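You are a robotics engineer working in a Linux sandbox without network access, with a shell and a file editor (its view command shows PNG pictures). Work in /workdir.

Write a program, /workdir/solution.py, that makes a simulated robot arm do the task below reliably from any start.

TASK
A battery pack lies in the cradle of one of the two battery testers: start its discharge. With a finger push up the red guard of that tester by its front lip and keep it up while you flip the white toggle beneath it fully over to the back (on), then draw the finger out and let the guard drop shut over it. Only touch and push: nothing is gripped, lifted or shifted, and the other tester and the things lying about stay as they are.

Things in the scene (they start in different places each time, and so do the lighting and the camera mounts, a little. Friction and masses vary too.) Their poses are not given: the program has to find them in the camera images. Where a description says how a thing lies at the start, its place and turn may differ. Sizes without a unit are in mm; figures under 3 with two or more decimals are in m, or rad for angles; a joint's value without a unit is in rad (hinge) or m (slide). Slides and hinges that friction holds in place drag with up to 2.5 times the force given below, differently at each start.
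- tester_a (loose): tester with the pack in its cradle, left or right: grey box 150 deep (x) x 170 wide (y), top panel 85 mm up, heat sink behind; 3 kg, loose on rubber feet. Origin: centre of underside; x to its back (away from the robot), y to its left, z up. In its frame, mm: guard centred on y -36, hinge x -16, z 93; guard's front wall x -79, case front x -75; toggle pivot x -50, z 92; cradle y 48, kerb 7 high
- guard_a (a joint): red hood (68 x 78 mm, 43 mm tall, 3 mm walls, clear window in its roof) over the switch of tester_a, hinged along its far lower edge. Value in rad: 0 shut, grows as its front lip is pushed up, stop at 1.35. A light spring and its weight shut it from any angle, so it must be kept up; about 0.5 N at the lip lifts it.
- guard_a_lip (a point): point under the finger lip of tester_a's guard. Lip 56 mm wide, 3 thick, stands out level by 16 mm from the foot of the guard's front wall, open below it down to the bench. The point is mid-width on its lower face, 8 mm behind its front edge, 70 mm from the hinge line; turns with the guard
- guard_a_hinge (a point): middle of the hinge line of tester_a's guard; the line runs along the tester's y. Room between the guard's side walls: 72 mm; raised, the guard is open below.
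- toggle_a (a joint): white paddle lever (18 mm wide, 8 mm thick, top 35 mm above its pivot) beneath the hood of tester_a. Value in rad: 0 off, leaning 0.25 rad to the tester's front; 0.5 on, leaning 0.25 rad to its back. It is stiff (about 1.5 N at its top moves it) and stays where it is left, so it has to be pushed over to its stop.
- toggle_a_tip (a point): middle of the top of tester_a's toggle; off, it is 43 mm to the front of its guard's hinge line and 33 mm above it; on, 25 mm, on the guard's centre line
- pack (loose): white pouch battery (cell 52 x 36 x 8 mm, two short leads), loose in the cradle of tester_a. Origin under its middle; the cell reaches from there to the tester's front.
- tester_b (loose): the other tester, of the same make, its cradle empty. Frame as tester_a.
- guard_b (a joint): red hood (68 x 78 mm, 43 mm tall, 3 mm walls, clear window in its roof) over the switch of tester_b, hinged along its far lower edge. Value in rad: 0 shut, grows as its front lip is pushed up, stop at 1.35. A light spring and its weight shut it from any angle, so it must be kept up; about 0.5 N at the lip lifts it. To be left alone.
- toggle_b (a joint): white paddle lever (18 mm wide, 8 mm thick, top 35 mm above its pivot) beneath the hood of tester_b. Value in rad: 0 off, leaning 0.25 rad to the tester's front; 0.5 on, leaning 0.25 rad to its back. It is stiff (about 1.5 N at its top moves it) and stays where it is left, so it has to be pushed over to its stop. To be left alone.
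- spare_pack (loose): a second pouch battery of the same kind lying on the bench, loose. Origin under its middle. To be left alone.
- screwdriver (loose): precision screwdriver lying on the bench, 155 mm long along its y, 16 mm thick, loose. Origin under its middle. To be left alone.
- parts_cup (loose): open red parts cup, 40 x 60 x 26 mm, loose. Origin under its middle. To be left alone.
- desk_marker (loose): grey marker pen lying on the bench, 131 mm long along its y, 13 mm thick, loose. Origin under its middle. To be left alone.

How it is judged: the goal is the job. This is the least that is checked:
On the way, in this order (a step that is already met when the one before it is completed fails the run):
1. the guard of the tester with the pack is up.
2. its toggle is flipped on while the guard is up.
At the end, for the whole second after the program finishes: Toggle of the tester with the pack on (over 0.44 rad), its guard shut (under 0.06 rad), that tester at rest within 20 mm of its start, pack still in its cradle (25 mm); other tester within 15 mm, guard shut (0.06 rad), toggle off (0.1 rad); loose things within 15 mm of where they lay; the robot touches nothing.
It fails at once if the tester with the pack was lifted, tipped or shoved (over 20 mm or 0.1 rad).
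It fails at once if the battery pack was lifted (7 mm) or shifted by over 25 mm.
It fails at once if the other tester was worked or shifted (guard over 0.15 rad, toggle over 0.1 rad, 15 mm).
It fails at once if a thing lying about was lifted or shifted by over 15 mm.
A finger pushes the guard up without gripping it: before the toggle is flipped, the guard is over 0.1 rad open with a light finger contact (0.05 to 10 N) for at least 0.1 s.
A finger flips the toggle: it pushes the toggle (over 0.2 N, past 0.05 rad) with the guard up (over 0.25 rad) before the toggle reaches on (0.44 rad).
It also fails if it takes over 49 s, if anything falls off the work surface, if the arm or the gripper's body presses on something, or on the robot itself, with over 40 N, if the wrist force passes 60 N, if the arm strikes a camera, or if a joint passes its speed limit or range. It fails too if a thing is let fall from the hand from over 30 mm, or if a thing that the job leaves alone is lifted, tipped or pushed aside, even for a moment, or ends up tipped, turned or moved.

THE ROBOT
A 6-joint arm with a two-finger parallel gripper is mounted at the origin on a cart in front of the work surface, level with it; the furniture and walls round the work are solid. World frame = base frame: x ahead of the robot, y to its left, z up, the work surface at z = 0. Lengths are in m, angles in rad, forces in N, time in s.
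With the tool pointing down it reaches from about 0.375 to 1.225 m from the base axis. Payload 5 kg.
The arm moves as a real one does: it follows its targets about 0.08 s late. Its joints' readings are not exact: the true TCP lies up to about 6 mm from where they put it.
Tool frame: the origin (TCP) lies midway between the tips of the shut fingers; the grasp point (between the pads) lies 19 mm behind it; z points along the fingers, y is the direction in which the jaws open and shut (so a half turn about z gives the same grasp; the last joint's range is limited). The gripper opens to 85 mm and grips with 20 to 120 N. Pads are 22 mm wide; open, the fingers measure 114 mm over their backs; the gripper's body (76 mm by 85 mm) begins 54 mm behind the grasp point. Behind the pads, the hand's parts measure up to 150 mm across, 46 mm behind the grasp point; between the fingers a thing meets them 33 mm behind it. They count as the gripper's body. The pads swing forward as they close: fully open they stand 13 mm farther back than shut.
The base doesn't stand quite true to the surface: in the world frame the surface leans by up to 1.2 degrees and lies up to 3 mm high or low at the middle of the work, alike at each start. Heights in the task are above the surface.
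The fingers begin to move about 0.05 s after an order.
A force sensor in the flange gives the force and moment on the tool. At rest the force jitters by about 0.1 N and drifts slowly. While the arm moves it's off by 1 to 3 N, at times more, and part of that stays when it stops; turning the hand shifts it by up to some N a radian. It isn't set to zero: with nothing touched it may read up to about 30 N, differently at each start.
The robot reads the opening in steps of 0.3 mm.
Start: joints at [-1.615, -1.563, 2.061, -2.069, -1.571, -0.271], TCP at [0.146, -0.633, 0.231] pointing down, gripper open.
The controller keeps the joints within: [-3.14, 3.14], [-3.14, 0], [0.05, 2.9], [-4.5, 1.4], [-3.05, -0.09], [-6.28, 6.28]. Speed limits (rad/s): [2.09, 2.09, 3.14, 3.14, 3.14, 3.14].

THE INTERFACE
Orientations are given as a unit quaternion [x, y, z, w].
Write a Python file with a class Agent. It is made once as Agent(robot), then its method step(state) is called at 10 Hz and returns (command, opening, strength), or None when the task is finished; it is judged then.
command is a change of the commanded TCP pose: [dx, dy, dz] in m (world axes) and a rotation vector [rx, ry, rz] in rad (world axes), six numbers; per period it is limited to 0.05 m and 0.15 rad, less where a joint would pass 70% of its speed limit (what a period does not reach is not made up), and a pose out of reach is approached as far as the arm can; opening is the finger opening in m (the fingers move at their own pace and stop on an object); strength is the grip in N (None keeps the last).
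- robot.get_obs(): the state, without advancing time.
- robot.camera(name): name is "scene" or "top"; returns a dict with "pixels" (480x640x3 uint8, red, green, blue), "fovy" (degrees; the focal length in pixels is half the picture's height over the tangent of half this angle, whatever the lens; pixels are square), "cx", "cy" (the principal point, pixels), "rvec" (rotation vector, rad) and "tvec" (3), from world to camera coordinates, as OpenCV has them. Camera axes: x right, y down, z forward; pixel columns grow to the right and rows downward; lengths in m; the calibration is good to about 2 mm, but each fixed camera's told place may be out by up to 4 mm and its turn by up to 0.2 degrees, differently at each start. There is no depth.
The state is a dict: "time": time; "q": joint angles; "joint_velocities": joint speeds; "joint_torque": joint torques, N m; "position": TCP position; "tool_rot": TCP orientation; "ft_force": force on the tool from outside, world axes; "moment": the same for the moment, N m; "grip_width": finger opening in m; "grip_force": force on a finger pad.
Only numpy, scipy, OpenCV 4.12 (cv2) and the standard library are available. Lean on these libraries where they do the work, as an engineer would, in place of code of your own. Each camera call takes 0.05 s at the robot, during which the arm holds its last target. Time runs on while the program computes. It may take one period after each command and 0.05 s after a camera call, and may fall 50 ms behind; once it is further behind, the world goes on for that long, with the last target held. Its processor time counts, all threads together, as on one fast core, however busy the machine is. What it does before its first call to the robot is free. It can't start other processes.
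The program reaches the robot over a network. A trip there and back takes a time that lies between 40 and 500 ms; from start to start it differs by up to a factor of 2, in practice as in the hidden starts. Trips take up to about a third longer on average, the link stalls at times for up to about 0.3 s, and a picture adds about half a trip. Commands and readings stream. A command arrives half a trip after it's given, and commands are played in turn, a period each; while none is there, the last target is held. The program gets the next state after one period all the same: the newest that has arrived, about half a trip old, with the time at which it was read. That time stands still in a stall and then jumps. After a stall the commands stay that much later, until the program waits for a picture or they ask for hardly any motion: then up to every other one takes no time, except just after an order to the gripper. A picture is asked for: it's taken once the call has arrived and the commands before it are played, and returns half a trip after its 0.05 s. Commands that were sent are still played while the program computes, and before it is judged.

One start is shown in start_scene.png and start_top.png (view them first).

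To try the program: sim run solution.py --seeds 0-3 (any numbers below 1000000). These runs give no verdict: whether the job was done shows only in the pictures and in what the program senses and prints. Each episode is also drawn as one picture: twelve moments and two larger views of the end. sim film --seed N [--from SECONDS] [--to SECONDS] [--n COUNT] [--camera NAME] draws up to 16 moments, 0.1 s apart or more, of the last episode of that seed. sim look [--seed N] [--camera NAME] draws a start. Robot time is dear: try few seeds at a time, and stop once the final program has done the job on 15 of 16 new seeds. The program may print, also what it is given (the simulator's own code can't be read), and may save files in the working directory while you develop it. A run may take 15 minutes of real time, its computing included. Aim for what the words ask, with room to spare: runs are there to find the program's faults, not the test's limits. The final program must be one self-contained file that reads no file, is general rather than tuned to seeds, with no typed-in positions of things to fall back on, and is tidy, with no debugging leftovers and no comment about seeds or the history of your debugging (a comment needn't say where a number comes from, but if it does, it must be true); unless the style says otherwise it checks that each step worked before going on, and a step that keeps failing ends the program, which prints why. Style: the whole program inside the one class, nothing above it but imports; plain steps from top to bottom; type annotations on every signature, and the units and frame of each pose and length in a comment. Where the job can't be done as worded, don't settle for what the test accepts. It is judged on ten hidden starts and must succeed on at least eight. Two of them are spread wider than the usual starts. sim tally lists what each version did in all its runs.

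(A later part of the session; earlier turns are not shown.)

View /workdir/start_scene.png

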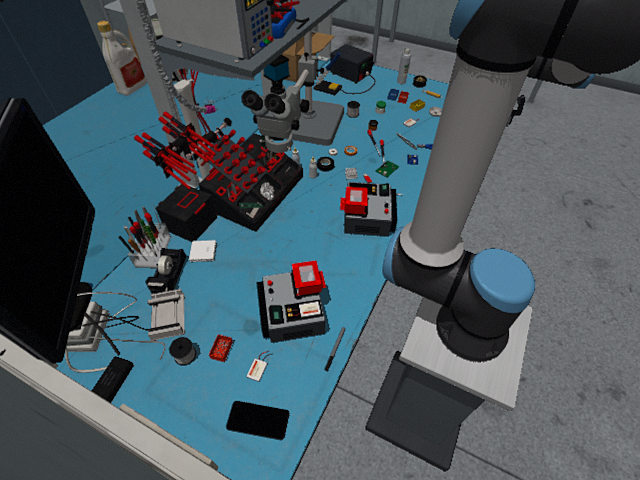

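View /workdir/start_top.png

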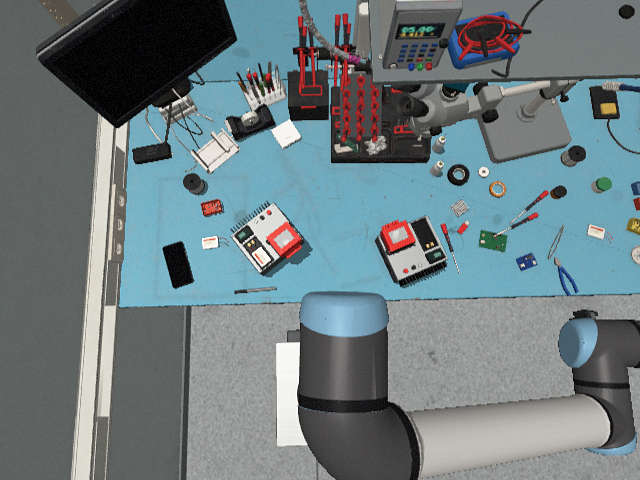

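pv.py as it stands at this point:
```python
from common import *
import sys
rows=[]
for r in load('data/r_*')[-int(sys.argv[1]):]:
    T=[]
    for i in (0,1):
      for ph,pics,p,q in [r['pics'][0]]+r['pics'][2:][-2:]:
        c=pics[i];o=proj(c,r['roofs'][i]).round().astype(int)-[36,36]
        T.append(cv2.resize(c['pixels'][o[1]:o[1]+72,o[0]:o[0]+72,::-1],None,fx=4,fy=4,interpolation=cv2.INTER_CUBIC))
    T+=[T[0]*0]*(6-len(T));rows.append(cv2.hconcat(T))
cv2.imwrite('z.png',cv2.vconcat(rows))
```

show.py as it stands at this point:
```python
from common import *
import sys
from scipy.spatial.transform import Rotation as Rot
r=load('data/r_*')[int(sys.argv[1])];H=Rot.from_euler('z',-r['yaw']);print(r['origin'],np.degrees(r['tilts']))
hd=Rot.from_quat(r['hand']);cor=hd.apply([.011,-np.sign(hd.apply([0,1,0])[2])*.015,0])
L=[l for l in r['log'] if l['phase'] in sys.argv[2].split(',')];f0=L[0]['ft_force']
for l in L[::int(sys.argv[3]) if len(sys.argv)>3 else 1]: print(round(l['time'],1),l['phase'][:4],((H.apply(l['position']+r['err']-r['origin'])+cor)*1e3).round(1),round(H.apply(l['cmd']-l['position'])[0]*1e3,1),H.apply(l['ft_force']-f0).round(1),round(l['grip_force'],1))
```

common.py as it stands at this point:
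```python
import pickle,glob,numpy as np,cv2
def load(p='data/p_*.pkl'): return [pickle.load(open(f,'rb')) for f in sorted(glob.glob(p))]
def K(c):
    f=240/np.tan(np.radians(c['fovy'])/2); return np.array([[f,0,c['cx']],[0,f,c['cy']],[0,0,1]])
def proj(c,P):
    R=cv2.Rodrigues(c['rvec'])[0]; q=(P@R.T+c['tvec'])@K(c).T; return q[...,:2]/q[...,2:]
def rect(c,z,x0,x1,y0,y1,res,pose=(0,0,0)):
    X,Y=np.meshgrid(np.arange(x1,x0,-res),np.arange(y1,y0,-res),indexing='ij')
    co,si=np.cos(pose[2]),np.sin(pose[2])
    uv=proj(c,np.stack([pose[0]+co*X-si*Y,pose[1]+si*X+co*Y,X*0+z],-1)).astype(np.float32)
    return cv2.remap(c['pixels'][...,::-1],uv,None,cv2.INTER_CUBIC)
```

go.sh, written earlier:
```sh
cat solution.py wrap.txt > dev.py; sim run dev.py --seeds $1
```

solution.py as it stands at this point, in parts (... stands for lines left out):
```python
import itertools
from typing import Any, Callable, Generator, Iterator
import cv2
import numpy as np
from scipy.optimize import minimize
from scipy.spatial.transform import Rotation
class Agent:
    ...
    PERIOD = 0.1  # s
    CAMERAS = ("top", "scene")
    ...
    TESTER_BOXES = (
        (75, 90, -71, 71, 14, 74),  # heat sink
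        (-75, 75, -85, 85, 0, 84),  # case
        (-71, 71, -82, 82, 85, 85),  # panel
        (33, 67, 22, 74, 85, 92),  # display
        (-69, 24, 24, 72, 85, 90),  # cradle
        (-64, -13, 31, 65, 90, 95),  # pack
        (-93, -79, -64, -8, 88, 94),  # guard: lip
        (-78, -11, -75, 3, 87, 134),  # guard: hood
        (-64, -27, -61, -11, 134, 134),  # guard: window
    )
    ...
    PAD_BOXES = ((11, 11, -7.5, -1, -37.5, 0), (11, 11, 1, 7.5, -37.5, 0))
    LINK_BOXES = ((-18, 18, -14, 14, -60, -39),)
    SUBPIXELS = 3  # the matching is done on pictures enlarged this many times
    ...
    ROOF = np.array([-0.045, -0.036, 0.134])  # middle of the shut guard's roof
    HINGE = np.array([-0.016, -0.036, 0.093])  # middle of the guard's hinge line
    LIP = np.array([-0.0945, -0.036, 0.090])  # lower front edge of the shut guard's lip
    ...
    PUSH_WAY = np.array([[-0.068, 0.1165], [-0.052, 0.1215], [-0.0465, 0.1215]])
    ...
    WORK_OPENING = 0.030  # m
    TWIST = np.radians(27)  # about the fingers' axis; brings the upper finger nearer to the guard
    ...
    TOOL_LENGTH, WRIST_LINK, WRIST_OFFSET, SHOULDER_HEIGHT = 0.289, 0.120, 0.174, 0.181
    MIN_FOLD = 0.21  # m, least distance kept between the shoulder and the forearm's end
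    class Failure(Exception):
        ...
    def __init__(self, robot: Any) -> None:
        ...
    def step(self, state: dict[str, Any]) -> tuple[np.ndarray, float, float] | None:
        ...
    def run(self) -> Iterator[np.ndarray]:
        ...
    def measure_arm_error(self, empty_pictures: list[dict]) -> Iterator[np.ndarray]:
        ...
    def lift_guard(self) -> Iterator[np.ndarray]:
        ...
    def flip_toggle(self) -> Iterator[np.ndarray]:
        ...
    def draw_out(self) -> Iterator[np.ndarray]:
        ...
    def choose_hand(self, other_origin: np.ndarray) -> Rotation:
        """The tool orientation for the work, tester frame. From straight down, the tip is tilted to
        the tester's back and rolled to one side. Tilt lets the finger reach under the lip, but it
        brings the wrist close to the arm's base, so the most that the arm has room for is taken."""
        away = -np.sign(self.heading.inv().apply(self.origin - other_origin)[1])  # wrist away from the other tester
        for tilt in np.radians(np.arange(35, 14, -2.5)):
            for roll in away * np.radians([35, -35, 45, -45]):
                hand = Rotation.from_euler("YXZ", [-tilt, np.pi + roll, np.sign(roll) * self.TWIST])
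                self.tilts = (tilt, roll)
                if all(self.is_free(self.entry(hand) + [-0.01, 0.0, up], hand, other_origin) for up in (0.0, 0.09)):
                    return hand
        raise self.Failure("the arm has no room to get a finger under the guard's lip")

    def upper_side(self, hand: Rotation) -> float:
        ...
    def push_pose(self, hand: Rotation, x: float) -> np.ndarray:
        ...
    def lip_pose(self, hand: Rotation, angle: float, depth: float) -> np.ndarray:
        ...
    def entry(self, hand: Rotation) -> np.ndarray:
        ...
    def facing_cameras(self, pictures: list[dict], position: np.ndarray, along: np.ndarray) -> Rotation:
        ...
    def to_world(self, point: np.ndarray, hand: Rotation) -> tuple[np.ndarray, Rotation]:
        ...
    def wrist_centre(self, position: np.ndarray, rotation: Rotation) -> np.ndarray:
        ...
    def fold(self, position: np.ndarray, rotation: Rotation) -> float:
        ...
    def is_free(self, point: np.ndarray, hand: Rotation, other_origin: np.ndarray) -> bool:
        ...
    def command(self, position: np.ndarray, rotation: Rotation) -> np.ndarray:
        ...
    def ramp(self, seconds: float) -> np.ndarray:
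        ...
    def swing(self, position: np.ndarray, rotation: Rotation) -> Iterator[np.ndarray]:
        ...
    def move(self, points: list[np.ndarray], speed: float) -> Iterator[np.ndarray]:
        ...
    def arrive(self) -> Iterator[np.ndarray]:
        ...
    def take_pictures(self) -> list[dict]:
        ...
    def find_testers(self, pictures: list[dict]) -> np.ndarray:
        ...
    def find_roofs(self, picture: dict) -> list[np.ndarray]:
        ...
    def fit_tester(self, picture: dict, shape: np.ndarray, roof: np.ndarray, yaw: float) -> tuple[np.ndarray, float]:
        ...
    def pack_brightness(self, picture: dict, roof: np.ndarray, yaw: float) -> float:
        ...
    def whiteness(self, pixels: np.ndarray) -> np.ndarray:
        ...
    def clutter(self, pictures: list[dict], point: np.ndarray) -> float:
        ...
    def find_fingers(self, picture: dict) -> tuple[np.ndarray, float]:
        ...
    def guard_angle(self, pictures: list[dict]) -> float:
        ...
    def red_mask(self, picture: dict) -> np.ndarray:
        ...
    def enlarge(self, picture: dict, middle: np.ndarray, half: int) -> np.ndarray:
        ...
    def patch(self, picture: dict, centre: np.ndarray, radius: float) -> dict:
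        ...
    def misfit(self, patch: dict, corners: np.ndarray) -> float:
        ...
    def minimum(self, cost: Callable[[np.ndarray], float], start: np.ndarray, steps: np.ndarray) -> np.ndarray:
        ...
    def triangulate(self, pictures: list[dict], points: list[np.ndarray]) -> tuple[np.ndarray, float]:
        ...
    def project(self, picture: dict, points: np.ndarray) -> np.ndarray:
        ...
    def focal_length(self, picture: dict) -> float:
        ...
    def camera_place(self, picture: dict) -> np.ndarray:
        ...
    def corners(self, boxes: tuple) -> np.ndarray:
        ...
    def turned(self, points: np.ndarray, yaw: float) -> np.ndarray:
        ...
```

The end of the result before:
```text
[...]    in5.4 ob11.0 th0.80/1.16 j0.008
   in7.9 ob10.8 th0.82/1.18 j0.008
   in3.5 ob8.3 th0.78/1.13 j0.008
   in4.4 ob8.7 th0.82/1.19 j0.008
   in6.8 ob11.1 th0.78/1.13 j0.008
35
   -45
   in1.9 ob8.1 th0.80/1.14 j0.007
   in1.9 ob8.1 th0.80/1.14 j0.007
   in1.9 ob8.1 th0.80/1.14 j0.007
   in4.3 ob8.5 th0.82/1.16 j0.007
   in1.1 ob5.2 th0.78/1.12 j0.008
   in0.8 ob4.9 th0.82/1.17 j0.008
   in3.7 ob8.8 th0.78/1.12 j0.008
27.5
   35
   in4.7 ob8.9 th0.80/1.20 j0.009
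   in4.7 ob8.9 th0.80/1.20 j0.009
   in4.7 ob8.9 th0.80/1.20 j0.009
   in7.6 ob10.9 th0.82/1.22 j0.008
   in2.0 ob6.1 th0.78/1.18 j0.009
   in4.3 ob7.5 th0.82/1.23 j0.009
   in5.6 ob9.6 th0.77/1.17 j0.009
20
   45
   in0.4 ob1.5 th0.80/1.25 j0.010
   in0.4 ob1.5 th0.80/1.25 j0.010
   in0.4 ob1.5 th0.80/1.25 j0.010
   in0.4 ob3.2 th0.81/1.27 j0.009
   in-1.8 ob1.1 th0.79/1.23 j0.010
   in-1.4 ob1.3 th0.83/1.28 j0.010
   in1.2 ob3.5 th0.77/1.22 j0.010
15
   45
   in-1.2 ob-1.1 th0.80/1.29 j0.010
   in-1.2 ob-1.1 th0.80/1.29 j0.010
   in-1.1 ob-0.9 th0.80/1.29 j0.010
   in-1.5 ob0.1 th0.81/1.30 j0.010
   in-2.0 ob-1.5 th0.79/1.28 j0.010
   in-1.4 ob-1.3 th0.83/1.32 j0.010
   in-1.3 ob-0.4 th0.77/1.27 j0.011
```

```bash
cd /workdir; python3 - <<'E'
s=open('solution.py').read()
a=s.index("        for tilt in np.radians(np.arange(35, 14");b=s.index("""        raise self.Failure("the arm has no room""")
s=s[:a]+'''        slants = [(35, 35), (31, 35), (35, 41), (27, 35), (30, 41), (26, 41), (30, 46), (23, 41), (24, 46), (20, 41)]
        for (tilt, roll), side in itertools.product(np.radians(slants), (away, -away)):  # best first
            hand = Rotation.from_euler("YXZ", [-tilt, np.pi + side * roll, side * self.TWIST])
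            self.tilts = (tilt, side * roll)
            if all(self.is_free(self.entry(hand) + [-0.01, 0.0, up], hand, other_origin) for up in (0.0, 0.09)):
                return hand
'''+s[b:]
open('solution.py','w').write(s)
E
sh go.sh 8-11 | grep -v drawn; python3 pv.py 4; for i in -4 -3 -2 -1; do python3 show.py $i flip_toggle 2; done
```

View /workdir/z.png

```text
seed 8: ran (26.39 s, 0.2 s of it while the program computed)
  peaks (forces smoothed over 0.04 s; joint_speed as a share of its limit): {'wrist_N': 5.52, 'joint_speed': 0.32}
  printed:
    at [ 0.555  0.221 -0.001] 0.51 tilts [ 35. -41.]; guard 0.85; guard 0.0; Done: the toggle is on and the guard is shut.
    match [0.89 0.91] arm_err [-3.3 -1.2 -2.6] push [ 3.4  5.3 -0.4] q3max 2.78
seed 9: ran (24.22 s, 0.17 s of it while the program computed)
  peaks (forces smoothed over 0.04 s; joint_speed as a share of its limit): {'wrist_N': 5.6, 'joint_speed': 0.24}
  printed:
    at [ 0.524 -0.176 -0.002] 0.14 tilts [35. 35.]; guard 0.825; guard 0.0; Done: the toggle is on and the guard is shut.
    match [0.92 0.95] arm_err [-1.3  0.3 -6.5] push [ 3.4  5.5 -0.9] q3max 2.65
seed 10: ran (27.77 s, 0.18 s of it while the program computed)
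  peaks (forces smoothed over 0.04 s; joint_speed as a share of its limit): {'wrist_N': 6.89, 'joint_speed': 0.32}
  printed:
    at [ 0.685  0.176 -0.004] -0.21 tilts [ 35. -35.]; guard 0.85; guard 0.05; Done: the toggle is on and the guard is shut.
    match [0.89 0.9 ] arm_err [-5.1  0.2 -4.4] push [ 4.9  6.5 -1.3] q3max 2.64
seed 11: ran (24.91 s, 0.17 s of it while the program computed)
  peaks (forces smoothed over 0.04 s; joint_speed as a share of its limit): {'wrist_N': 5.92, 'joint_speed': 0.3}
  printed:
    at [ 0.528  0.045 -0.001] -0.22 tilts [ 31. -35.]; guard 0.85; guard 0.025; Done: the toggle is on and the guard is shut.
    match [0.91 0.93] arm_err [-9.7 -0.7 -3. ] push [ 2.6  5.  -0.9] q3max 2.75
4 run
[ 0.52808429  0.04545599 -0.00060189] [ 31. -35.]
12.5 flip [-72.2 -33.  112.4] 0.5 [0. 0. 0.] 0.2
13.1 flip [-72.  -33.  112.7] 2.6 [ 0.1 -0.  -0. ] 0.2
13.3 flip [-70.2 -33.  114.4] 2.2 [-0.5 -0.1 -0. ] 0.2
13.5 flip [-68.3 -33.  116.2] 1.0 [-0.1 -0.   0.1] 0.2
13.7 flip [-67.7 -33.  116.6] 1.8 [-0.7  0.1 -0.1] 0.2
13.9 flip [-66.3 -33.  117. ] 1.8 [-0.5  0.2  0. ] 0.2
14.1 flip [-64.9 -33.  117.4] 1.8 [-0.9  0.1  0.4] 0.2
14.3 flip [-63.5 -33.  117.9] 1.8 [-0.8  0.3  0.5] 0.2
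14.5 flip [-62.1 -33.  118.3] 1.8 [-0.8 -0.1  0.7] 0.2
14.7 flip [-60.9 -33.  118.6] 2.0 [-3.2  0.7  1.3] 1.4
14.9 flip [-59.6 -33.  119. ] 2.1 [-3.1  0.8  1.5] 1.4
15.1 flip [-58.2 -33.  119.5] 2.1 [-3.   0.6  1.3] 1.4
15.3 flip [-56.8 -33.  119.9] 2.1 [-2.8  0.2  0.8] 1.3
15.5 flip [-55.4 -33.  120.3] 2.1 [-2.9  0.2 -0.2] 1.2
15.7 flip [-54.1 -33.  120.7] 2.2 [-2.4  0.3 -1. ] 1.2
15.9 flip [-52.7 -33.  121.1] 2.2 [-2.6 -0.5 -1.1] 1.2
16.1 flip [-51.3 -33.  121.2] 0.8 [-2.8  0.4 -1.3] 1.2
16.3 flip [-50.8 -33.1 121.2] 0.7 [-2.6 -0.2 -1.2] 1.2
16.5 flip [-50.6 -33.1 121.2] 0.7 [-2.7 -0.2 -1. ] 1.2
16.7 flip [-50.3 -33.1 121.2] 0.7 [-2.8 -0.  -1. ] 1.2
16.9 flip [-50.  -33.1 121.2] 0.7 [-2.8  0.1 -1.1] 1.2
17.1 flip [-49.7 -33.1 121.2] 0.7 [-3.  -0.2 -1.3] 1.2
17.3 flip [-49.4 -33.1 121.2] 0.7 [-3.1 -0.3 -1.1] 1.2
17.5 flip [-49.1 -33.1 121.2] 0.7 [-3.  -0.4 -1.4] 1.2
17.7 flip [-48.9 -33.1 121.2] 0.7 [-2.6 -0.5 -1.4] 1.2
17.9 flip [-48.6 -33.1 121.2] 0.7 [-2.8 -0.3 -1. ] 1.2
18.1 flip [-48.3 -33.1 121.2] 0.7 [-2.9 -0.4 -1.4] 1.2
18.3 flip [-48.  -33.1 121.2] 0.7 [-2.7 -0.2 -1.4] 1.2
18.5 flip [-47.7 -33.1 121.2] 0.7 [-2.6 -0.3 -1.6] 1.2
18.7 flip [-47.5 -33.1 121.2] 0.7 [-3.7 -0.2 -1.2] 1.7
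[ 0.52420776 -0.17574748 -0.0019887 ] [35. 35.]
12.8 flip [-69.8 -39.  112.6] 0.3 [0. 0. 0.] 0.2
13.3 flip [-69.7 -39.  112.8] 1.1 [ 0.  -0.2 -0. ] 0.2
13.6 flip [-68.9 -39.  114.5] 0.9 [ 0.3  0.3 -0.1] 0.2
13.8 flip [-68.1 -39.  116.3] 0.8 [ 0.4  0.1 -0.6] 0.2
14.0 flip [-67.6 -39.  116.6] 1.7 [ 0.1 -0.3 -0.4] 0.2
14.2 flip [-66.3 -39.  117. ] 1.8 [-0.3  0.   0.4] 0.2
14.4 flip [-64.9 -39.  117.5] 1.8 [ 0.4 -0.   0. ] 0.2
14.6 flip [-63.5 -39.  117.9] 1.8 [0.3 0.  0.2] 0.2
14.8 flip [-62.1 -39.  118.3] 1.8 [-0.2 -0.3  0.5] 0.2
15.0 flip [-60.7 -39.  118.8] 1.8 [-0.1  0.1  0.2] 0.3
15.2 flip [-59.4 -39.  119.2] 1.9 [-2.8 -0.3  0.5] 1.6
15.4 flip [-58.  -39.  119.6] 1.9 [-2.8  0.1  0.5] 1.6
15.6 flip [-56.6 -39.  120. ] 1.9 [-3.  -0.   0.4] 1.6
15.8 flip [-55.2 -39.  120.4] 1.9 [-2.7 -0.1  0.1] 1.5
15.9 flip [-53.9 -38.9 120.8] 2.0 [-2.5 -0.1 -1.4] 1.4
16.2 flip [-52.4 -38.9 121.3] 1.9 [-3.  -0.1 -1.6] 1.4
16.4 flip [-51.  -38.9 121.4] 0.7 [-3.  -0.2 -1.1] 1.5
16.6 flip [-50.6 -38.9 121.4] 0.7 [-3.2 -0.4 -0.9] 1.5
16.8 flip [-50.2 -38.9 121.4] 0.7 [-3.7 -0.4 -0.9] 1.5
17.0 flip [-49.8 -38.9 121.4] 0.7 [-3.4 -0.4 -1.1] 1.5
17.2 flip [-49.4 -38.9 121.4] 0.7 [-3.2 -0.5 -1. ] 1.5
17.4 flip [-49.  -38.9 121.4] 0.7 [-3.6 -0.6 -1.2] 1.5
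17.6 flip [-48.6 -38.9 121.4] 0.7 [-3.1 -0.5 -0.8] 1.5
17.8 flip [-48.2 -38.9 121.3] 0.7 [-3.3 -0.4 -0.7] 1.5
18.0 flip [-47.8 -38.9 121.3] 0.7 [-3.4 -0.1 -0.8] 1.5
18.2 flip [-47.4 -38.9 121.3] -1.5 [-5.1 -0.1 -0.7] 2.2
[ 0.68519735  0.17556176 -0.00376708] [ 35. -35.]
12.9 flip [-69.8 -33.  112.6] 0.2 [0. 0. 0.] 0.2
13.4 flip [-69.7 -33.  112.8] 1.1 [-0.1 -0.   0. ] 0.2
13.6 flip [-68.9 -33.  114.6] 0.9 [-0.1 -0.2 -0. ] 0.2
13.8 flip [-68.1 -33.  116.3] 0.8 [-0.2 -0.2 -0.2] 0.2
14.0 flip [-67.7 -33.  116.6] 1.8 [-0.7 -0.1  0. ] 0.2
14.2 flip [-66.3 -33.  117. ] 1.8 [-0.7 -0.   0.2] 0.2
14.4 flip [-64.9 -33.  117.5] 1.8 [-1.6  0.3  0.3] 0.2
14.6 flip [-63.5 -33.  117.9] 1.8 [-0.9  0.1 -0.1] 0.2
14.8 flip [-62.1 -33.  118.3] 1.8 [-2.8  0.5 -0.7] 1.0
15.0 flip [-61.  -33.1 118.5] 2.1 [-5.8  0.9  0.7] 2.5
15.2 flip [-59.6 -33.1 119. ] 2.1 [-5.8  0.8  0.9] 2.5
15.4 flip [-58.2 -33.1 119.4] 2.1 [-5.4  0.9  1. ] 2.5
15.6 flip [-56.8 -33.1 119.8] 2.1 [-5.1  0.2  0.3] 2.4
15.8 flip [-55.4 -33.1 120.2] 2.1 [-4.8  0.2 -1. ] 2.4
16.0 flip [-54.1 -33.1 120.5] 2.2 [-4.9  0.2 -1.5] 2.3
16.2 flip [-52.8 -33.1 120.8] 2.3 [-4.7  0.3 -3.1] 2.2
16.4 flip [-51.4 -33.1 120.9] 0.9 [-5.2  0.6 -3.3] 2.2
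16.6 flip [-51.  -33.1 120.9] 0.7 [-5.1  0.6 -2.6] 2.2
16.8 flip [-50.8 -33.1 120.9] 0.7 [-5.3  0.6 -2.6] 2.2
17.0 flip [-50.7 -33.1 120.9] 0.7 [-5.3  0.6 -2.5] 2.2
17.2 flip [-50.6 -33.1 120.9] 0.7 [-5.3  0.7 -2.5] 2.2
17.4 flip [-50.4 -33.1 120.9] 0.7 [-5.3  0.4 -2.2] 2.2
17.6 flip [-50.3 -33.1 120.9] 0.7 [-5.6  0.2 -2.7] 2.2
17.8 flip [-50.1 -33.1 120.9] 0.7 [-5.3  0.2 -2.5] 2.2
18.0 flip [-50.  -33.1 120.9] 0.7 [-5.4  0.4 -2.7] 2.2
18.2 flip [-49.9 -33.1 120.9] 0.7 [-5.2  0.4 -2.7] 2.2
18.4 flip [-49.7 -33.1 120.9] 0.7 [-5.4  0.5 -2.7] 2.2
18.6 flip [-49.6 -33.1 120.9] 0.7 [-5.4  0.3 -2.7] 2.2
18.8 flip [-49.5 -33.1 120.9] 0.7 [-5.7  0.3 -2.8] 2.2
19.0 flip [-49.4 -33.1 120.9] 0.7 [-5.6  0.1 -2.9] 2.2
19.2 flip [-49.3 -33.1 120.9] 0.7 [-5.8  0.2 -2.8] 2.2
19.4 flip [-49.1 -33.1 120.9] 0.7 [-5.7  0.3 -2.8] 2.2
19.6 flip [-49.  -33.1 120.9] 0.7 [-5.9  0.  -2.7] 2.2
19.8 flip [-48.9 -33.1 120.9] 0.7 [-5.9  0.1 -1.8] 2.2
20.0 flip [-48.8 -33.1 120.9] 0.7 [-6.  -0.3 -2.4] 2.2
20.2 flip [-48.7 -33.1 120.9] 0.7 [-6.   0.1 -2.2] 2.2
20.4 flip [-48.5 -33.1 120.9] 0.7 [-5.9  0.2 -2.5] 2.2
20.6 flip [-48.4 -33.1 120.9] 0.7 [-5.9 -0.1 -2.2] 2.2
20.8 flip [-48.3 -33.1 120.9] 0.7 [-6.2  0.1 -2.4] 2.2
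21.0 flip [-48.2 -33.1 120.9] 0.7 [-6.1  0.  -2.5] 2.2
21.2 flip [-48.1 -33.1 120.9] 0.7 [-6.1 -0.1 -2.4] 2.2
21.4 flip [-48.  -33.1 120.9] 0.7 [-6.3  0.1 -2.4] 2.2
21.6 flip [-47.9 -33.1 120.9] 0.7 [-6.3 -0.  -2.5] 2.3
[ 0.55465731  0.22064319 -0.00107175] [ 35. -41.]
12.9 flip [-68.8 -33.  110.9] 0.2 [0. 0. 0.] 0.2
13.6 flip [-68.6 -33.  111.1] 0.4 [ 0.1  0.  -0.2] 0.2
13.8 flip [-68.4 -33.  112.9] 0.4 [ 0.2  0.7 -0.1] 0.2
14.0 flip [-68.1 -33.  115.8] 0.1 [ 0.1  0.6 -0.1] 0.2
14.2 flip [-68.  -33.  116.5] 1.4 [ 0.   0.5 -0.3] 0.2
14.4 flip [-67.3 -33.  116.7] 2.1 [0.  0.8 0.5] 0.2
14.6 flip [-65.9 -33.  117.1] 2.1 [-0.4  0.6  0.6] 0.2
14.8 flip [-64.5 -33.  117.6] 2.1 [-0.1  0.2  0.3] 0.2
15.0 flip [-63.1 -33.  118. ] 2.1 [-0.5  0.2  0.4] 0.2
15.2 flip [-61.7 -33.  118.5] 2.1 [-0.5  0.2  0.6] 0.2
15.4 flip [-60.5 -33.  118.8] 2.3 [-3.1  0.5  0.5] 1.4
15.6 flip [-59.1 -33.  119.2] 2.3 [-2.9  0.4  0.9] 1.4
15.8 flip [-57.7 -33.  119.7] 2.3 [-3.  -0.   0.3] 1.4
16.0 flip [-56.3 -33.  120.1] 2.3 [-2.9  0.1  0.3] 1.4
16.2 flip [-55.  -33.  120.5] 2.4 [-2.8 -0.  -0.8] 1.3
16.4 flip [-53.6 -33.  120.8] 2.4 [-2.8 -0.2 -1.5] 1.3
16.6 flip [-52.2 -33.  121.2] 1.7 [-3.2 -0.1 -1.3] 1.3
16.8 flip [-50.9 -33.  121.2] 0.6 [-2.8  0.2 -0.8] 1.3
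17.0 flip [-50.8 -33.  121.2] 0.7 [-3.1  0.3 -0.6] 1.3
17.2 flip [-50.4 -33.  121.3] 0.7 [-2.9  0.5 -0.3] 1.4
17.4 flip [-50.2 -33.  121.3] 0.7 [-2.9  0.3 -0.7] 1.4
17.6 flip [-50.  -33.  121.3] 0.7 [-3.2  0.3 -0.5] 1.4
17.8 flip [-49.7 -33.  121.3] 0.7 [-3.1  0.5 -0.6] 1.4
18.0 flip [-49.4 -33.  121.3] 0.7 [-3.2  0.1 -0.5] 1.4
18.2 flip [-49.2 -33.  121.3] 0.7 [-3.2  0.2 -0.7] 1.4
18.4 flip [-48.9 -33.  121.3] 0.7 [-3.3  0.2 -0.8] 1.4
18.6 flip [-48.6 -33.  121.3] 0.7 [-3.2  0.1 -0.5] 1.4
18.8 flip [-48.4 -33.  121.3] 0.7 [-3.1 -0.  -0.8] 1.4
19.0 flip [-48.1 -33.  121.2] 0.7 [-3.1  0.3 -0.7] 1.4
19.2 flip [-47.9 -33.  121.2] 0.7 [-3.5  0.1 -0.9] 1.4
19.4 flip [-47.6 -33.  121.2] 0.7 [-3.2  0.1 -1. ] 1.3
19.6 flip [-47.4 -33.  121.2] 0.7 [-3.4  0.  -1. ] 1.3
19.8 flip [-47.1 -33.  121.2] 0.7 [-3.5  0.3 -0.7] 1.4
20.0 flip [-46.9 -33.  121.2] 0.7 [-4.1  0.3 -0.7] 1.6
```

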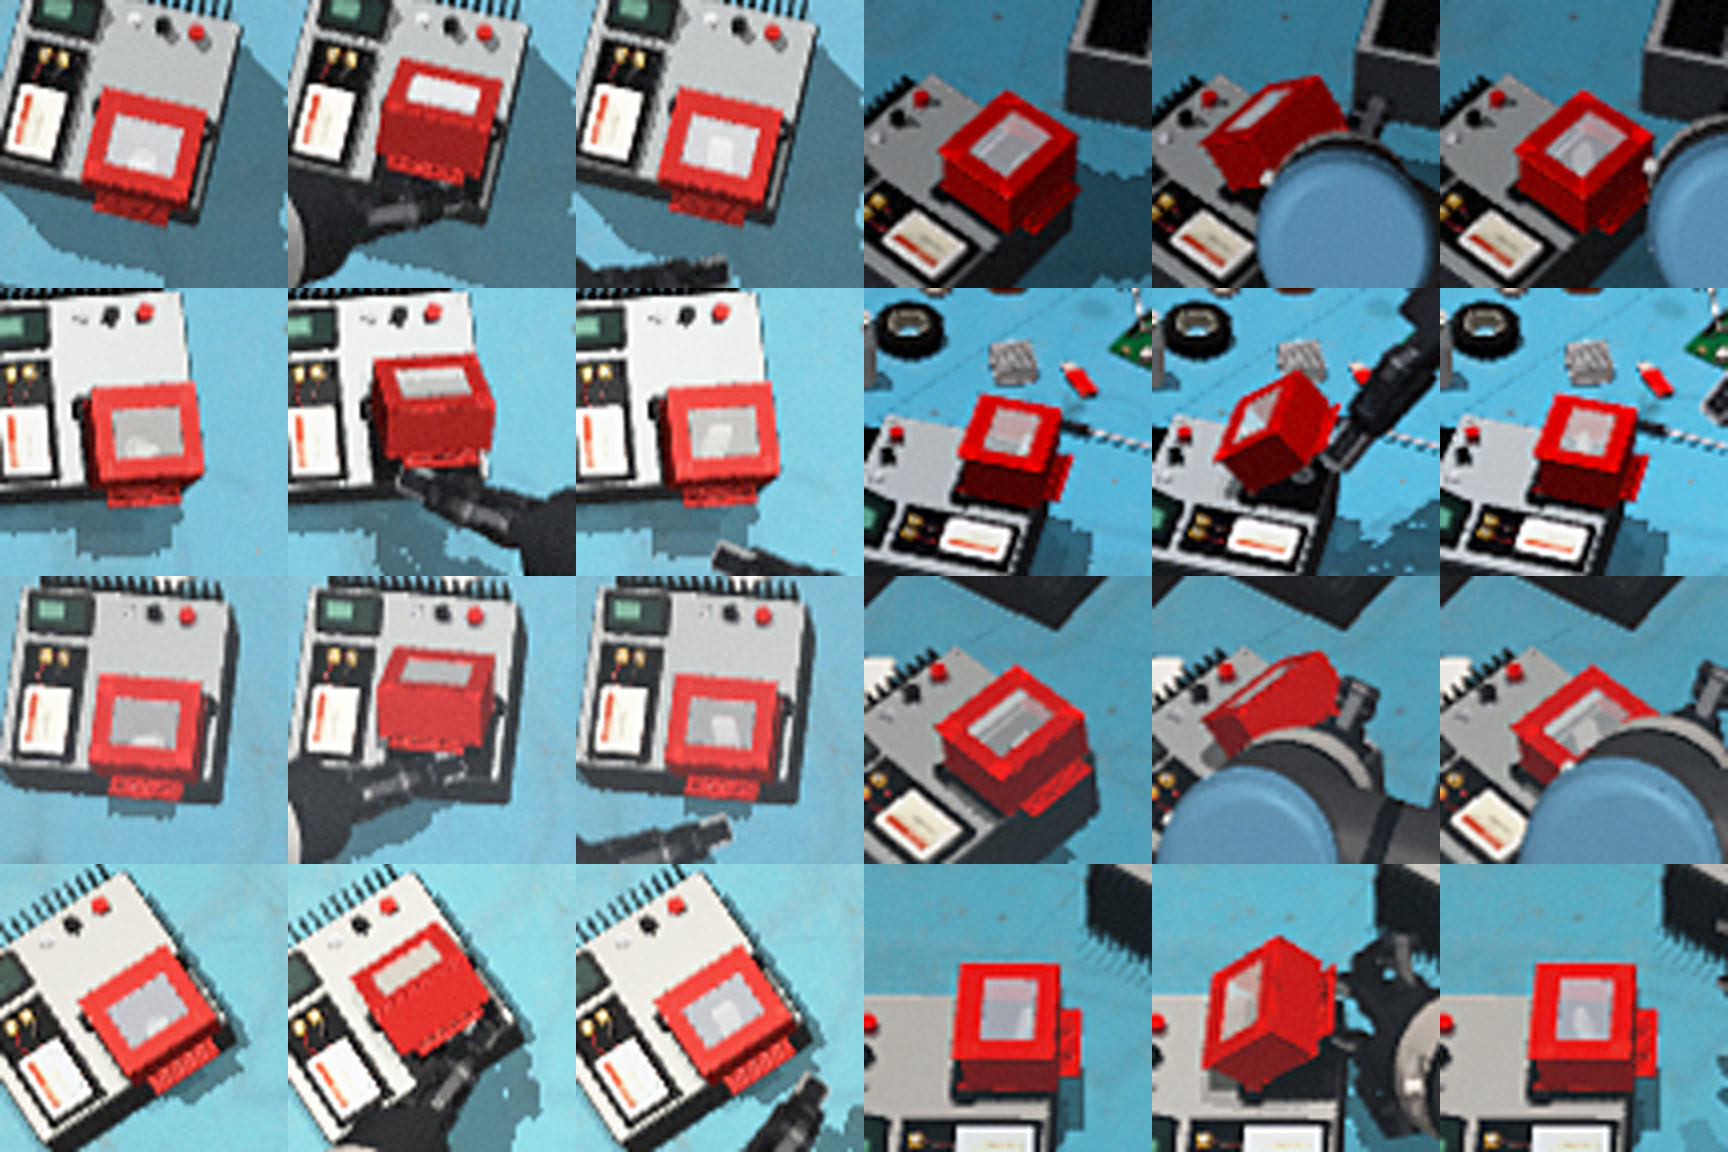

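```bash
cd /workdir; cat > tg.py <<'E'
from common import *
from solution import Agent
from scipy.ndimage import map_coordinates
from scipy.spatial.transform import Rotation as Rot
a=Agent(None);shape=a.corners(a.TESTER_BOXES)-a.ROOF
def tog(c,roof,yaw):
    ang=np.arange(-.1,.7,.01);G=c['pixels'].astype(np.float32)[...,1:].mean(2);sc=[]
    ys=np.linspace(-.006,.006,7)
    for t in ang:
        tip=np.array([-.05,-.036,.092])+Rot.from_euler('y',t-.25).apply([.004,0,.035])
        v=[map_coordinates(G,a.project(c,roof+a.turned(tip-a.ROOF+np.c_[ys*0+d,ys,ys*0],yaw))[:,::-1].T,order=1).mean() for d in (-.003,-.0015,.0015,.003)]
        sc.append(v[0]+v[1]-v[2]-v[3])
    sc=np.array(sc)/2;return round(ang[sc.argmax()],2),round(sc.max())
def ga(c,roof,yaw):
    P=a.patch(c,roof,.1);A=np.arange(0,1.36,.02);o=[]
    for t in A:
        s=shape+a.ROOF;s[-24:]=Rot.from_euler('y',t).apply(s[-24:]-a.HINGE)+a.HINGE
        o.append(a.misfit(P,roof+a.turned(s-a.ROOF,yaw)))
    return round(A[np.argmin(o)],2)
if __name__=='__main__':
  o=[]
  for d in load():
    a.find_testers([d['top'],d['scene']]);y=a.heading.as_rotvec()[2];o.append((*tog(d['top'],a.roofs[0],y),ga(d['top'],a.roofs[0],y)))
  print(np.array(o).T)
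  for r in load('data/r_*')[1:]:
    if len(r['pics'])<4: continue
    c=r['pics'][-1][1][0];r0,y0=a.fit_tester(r['pics'][0][1][0],shape,r['roofs'][0],r['yaw']);ro,y=a.fit_tester(c,shape,r['roofs'][0],r['yaw'])
    print(r['origin'].round(2),'shift',((ro-r0)*1e3).round(1),round(y-y0,3),'toggle',tog(c,ro,y),'guard',ga(r['pics'][2][1][0],r['roofs'][0],r['yaw']),ga(c,ro,y))
  for r in load('data/r_*')[-4:]: print([round(l['grip_force'],2) for l in r['log'] if l['phase']=='flip_toggle'][::2])
E
OMP_NUM_THREADS=1 python3 tg.py
```

```text
[[ 3.0e-02  8.0e-02  6.0e-02  4.0e-02  6.0e-02  3.0e-02  4.0e-02  6.0e-02
   2.0e-02  4.0e-02  7.0e-02  4.0e-02  3.0e-02  9.0e-02  4.0e-02  2.0e-02
   6.0e-02  6.0e-02  3.0e-02  2.0e-02  2.0e-02  2.0e-02  2.0e-02  5.0e-02
   4.0e-02  1.8e-01  4.0e-02  1.0e-02  3.0e-02  7.0e-02  3.0e-02  4.0e-02
   3.0e-02  3.0e-02  2.0e-02 -0.0e+00  5.0e-02  5.0e-02  2.0e-02  1.0e-02]
 [ 1.2e+01  1.1e+01  1.1e+01  1.2e+01  2.3e+01  1.7e+01  2.7e+01  1.5e+01
   1.2e+01  3.3e+01  2.2e+01  1.7e+01  1.7e+01  2.0e+01  1.8e+01  1.3e+01
   1.5e+01  1.9e+01  2.0e+01  1.3e+01  1.5e+01  2.1e+01  1.4e+01  1.9e+01
   1.8e+01  9.0e+00  2.0e+01  2.1e+01  1.0e+01  1.7e+01  2.2e+01  1.2e+01
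   2.2e+01  2.7e+01  1.4e+01  1.8e+01  2.3e+01  2.9e+01  2.4e+01  1.5e+01]
 [ 2.0e-02  0.0e+00  2.0e-02  0.0e+00  0.0e+00  2.0e-02  0.0e+00  0.0e+00
   2.0e-02  0.0e+00  2.0e-02  0.0e+00  0.0e+00  0.0e+00  0.0e+00  0.0e+00
   2.0e-02  0.0e+00  0.0e+00  0.0e+00  0.0e+00  0.0e+00  0.0e+00  2.0e-02
   2.0e-02  0.0e+00  0.0e+00  0.0e+00  2.0e-02  2.0e-02  2.0e-02  2.0e-02
   0.0e+00  0.0e+00  2.0e-02  0.0e+00  2.0e-02  2.0e-02  0.0e+00  0.0e+00]]
[ 0.56 -0.18  0.  ] shift [0.5 0.3 0. ] 0.004 toggle (np.float64(0.5), 14) guard 0.7 0.0
[ 0.69  0.18 -0.  ] shift [12.2 -2.3  0. ] 0.032 toggle (np.float64(0.37), 31) guard 0.6 0.0
[ 0.52 -0.18 -0.  ] shift [11.2  1.7  0. ] 0.034 toggle (np.float64(0.36), 31) guard 0.66 0.0
[ 0.55  0.22 -0.  ] shift [12.1  7.4  0. ] 0.039 toggle (np.float64(0.23), 21) guard 0.68 0.0
[ 0.55  0.22 -0.  ] shift [1.2 0.7 0. ] 0.002 toggle (np.float64(0.24), 21) guard 0.68 0.0
[ 0.53  0.05 -0.  ] shift [0. 0. 0.] 0.0 toggle (np.float64(0.49), 17) guard 0.7 0.0
[ 0.52 -0.18 -0.  ] shift [ 0.1 -0.1  0. ] 0.0 toggle (np.float64(0.53), 28) guard 0.68 0.02
[ 0.69  0.18 -0.  ] shift [0. 0. 0.] 0.001 toggle (np.float64(0.49), 32) guard 0.18 0.0
[ 0.55  0.22 -0.  ] shift [0. 0. 0.] 0.0 toggle (np.float64(0.5), 21) guard 0.16 0.0
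[0.15, 0.16, 0.18, 0.17, 0.2, 0.23, 0.22, 0.22, 0.21, 1.36, 1.37, 1.36, 1.31, 1.24, 1.16, 1.16, 1.19, 1.18, 1.18, 1.18, 1.18, 1.18, 1.19, 1.19, 1.19, 1.2, 1.2, 1.2, 1.2, 1.74]
[0.16, 0.16, 0.17, 0.16, 0.19, 0.22, 0.22, 0.21, 0.2, 0.29, 1.58, 1.6, 1.57, 1.51, 1.42, 1.41, 1.47, 1.47, 1.48, 1.49, 1.48, 1.49, 1.49, 1.48, 1.47, 2.18]
[0.16, 0.16, 0.17, 0.16, 0.19, 0.22, 0.21, 0.19, 1.01, 2.49, 2.49, 2.47, 2.41, 2.35, 2.26, 2.16, 2.16, 2.17, 2.18, 2.18, 2.18, 2.18, 2.19, 2.19, 2.19, 2.19, 2.19, 2.2, 2.2, 2.2, 2.2, 2.21, 2.2, 2.25, 2.23, 2.23, 2.24, 2.24, 2.24, 2.24, 2.24, 2.24, 2.32]
[0.16, 0.16, 0.16, 0.16, 0.16, 0.21, 0.22, 0.22, 0.19, 0.19, 1.42, 1.44, 1.42, 1.39, 1.32, 1.27, 1.3, 1.34, 1.34, 1.35, 1.36, 1.36, 1.36, 1.37, 1.37, 1.37, 1.36, 1.36, 1.36, 1.35, 1.35, 1.34, 1.35, 1.64]
```

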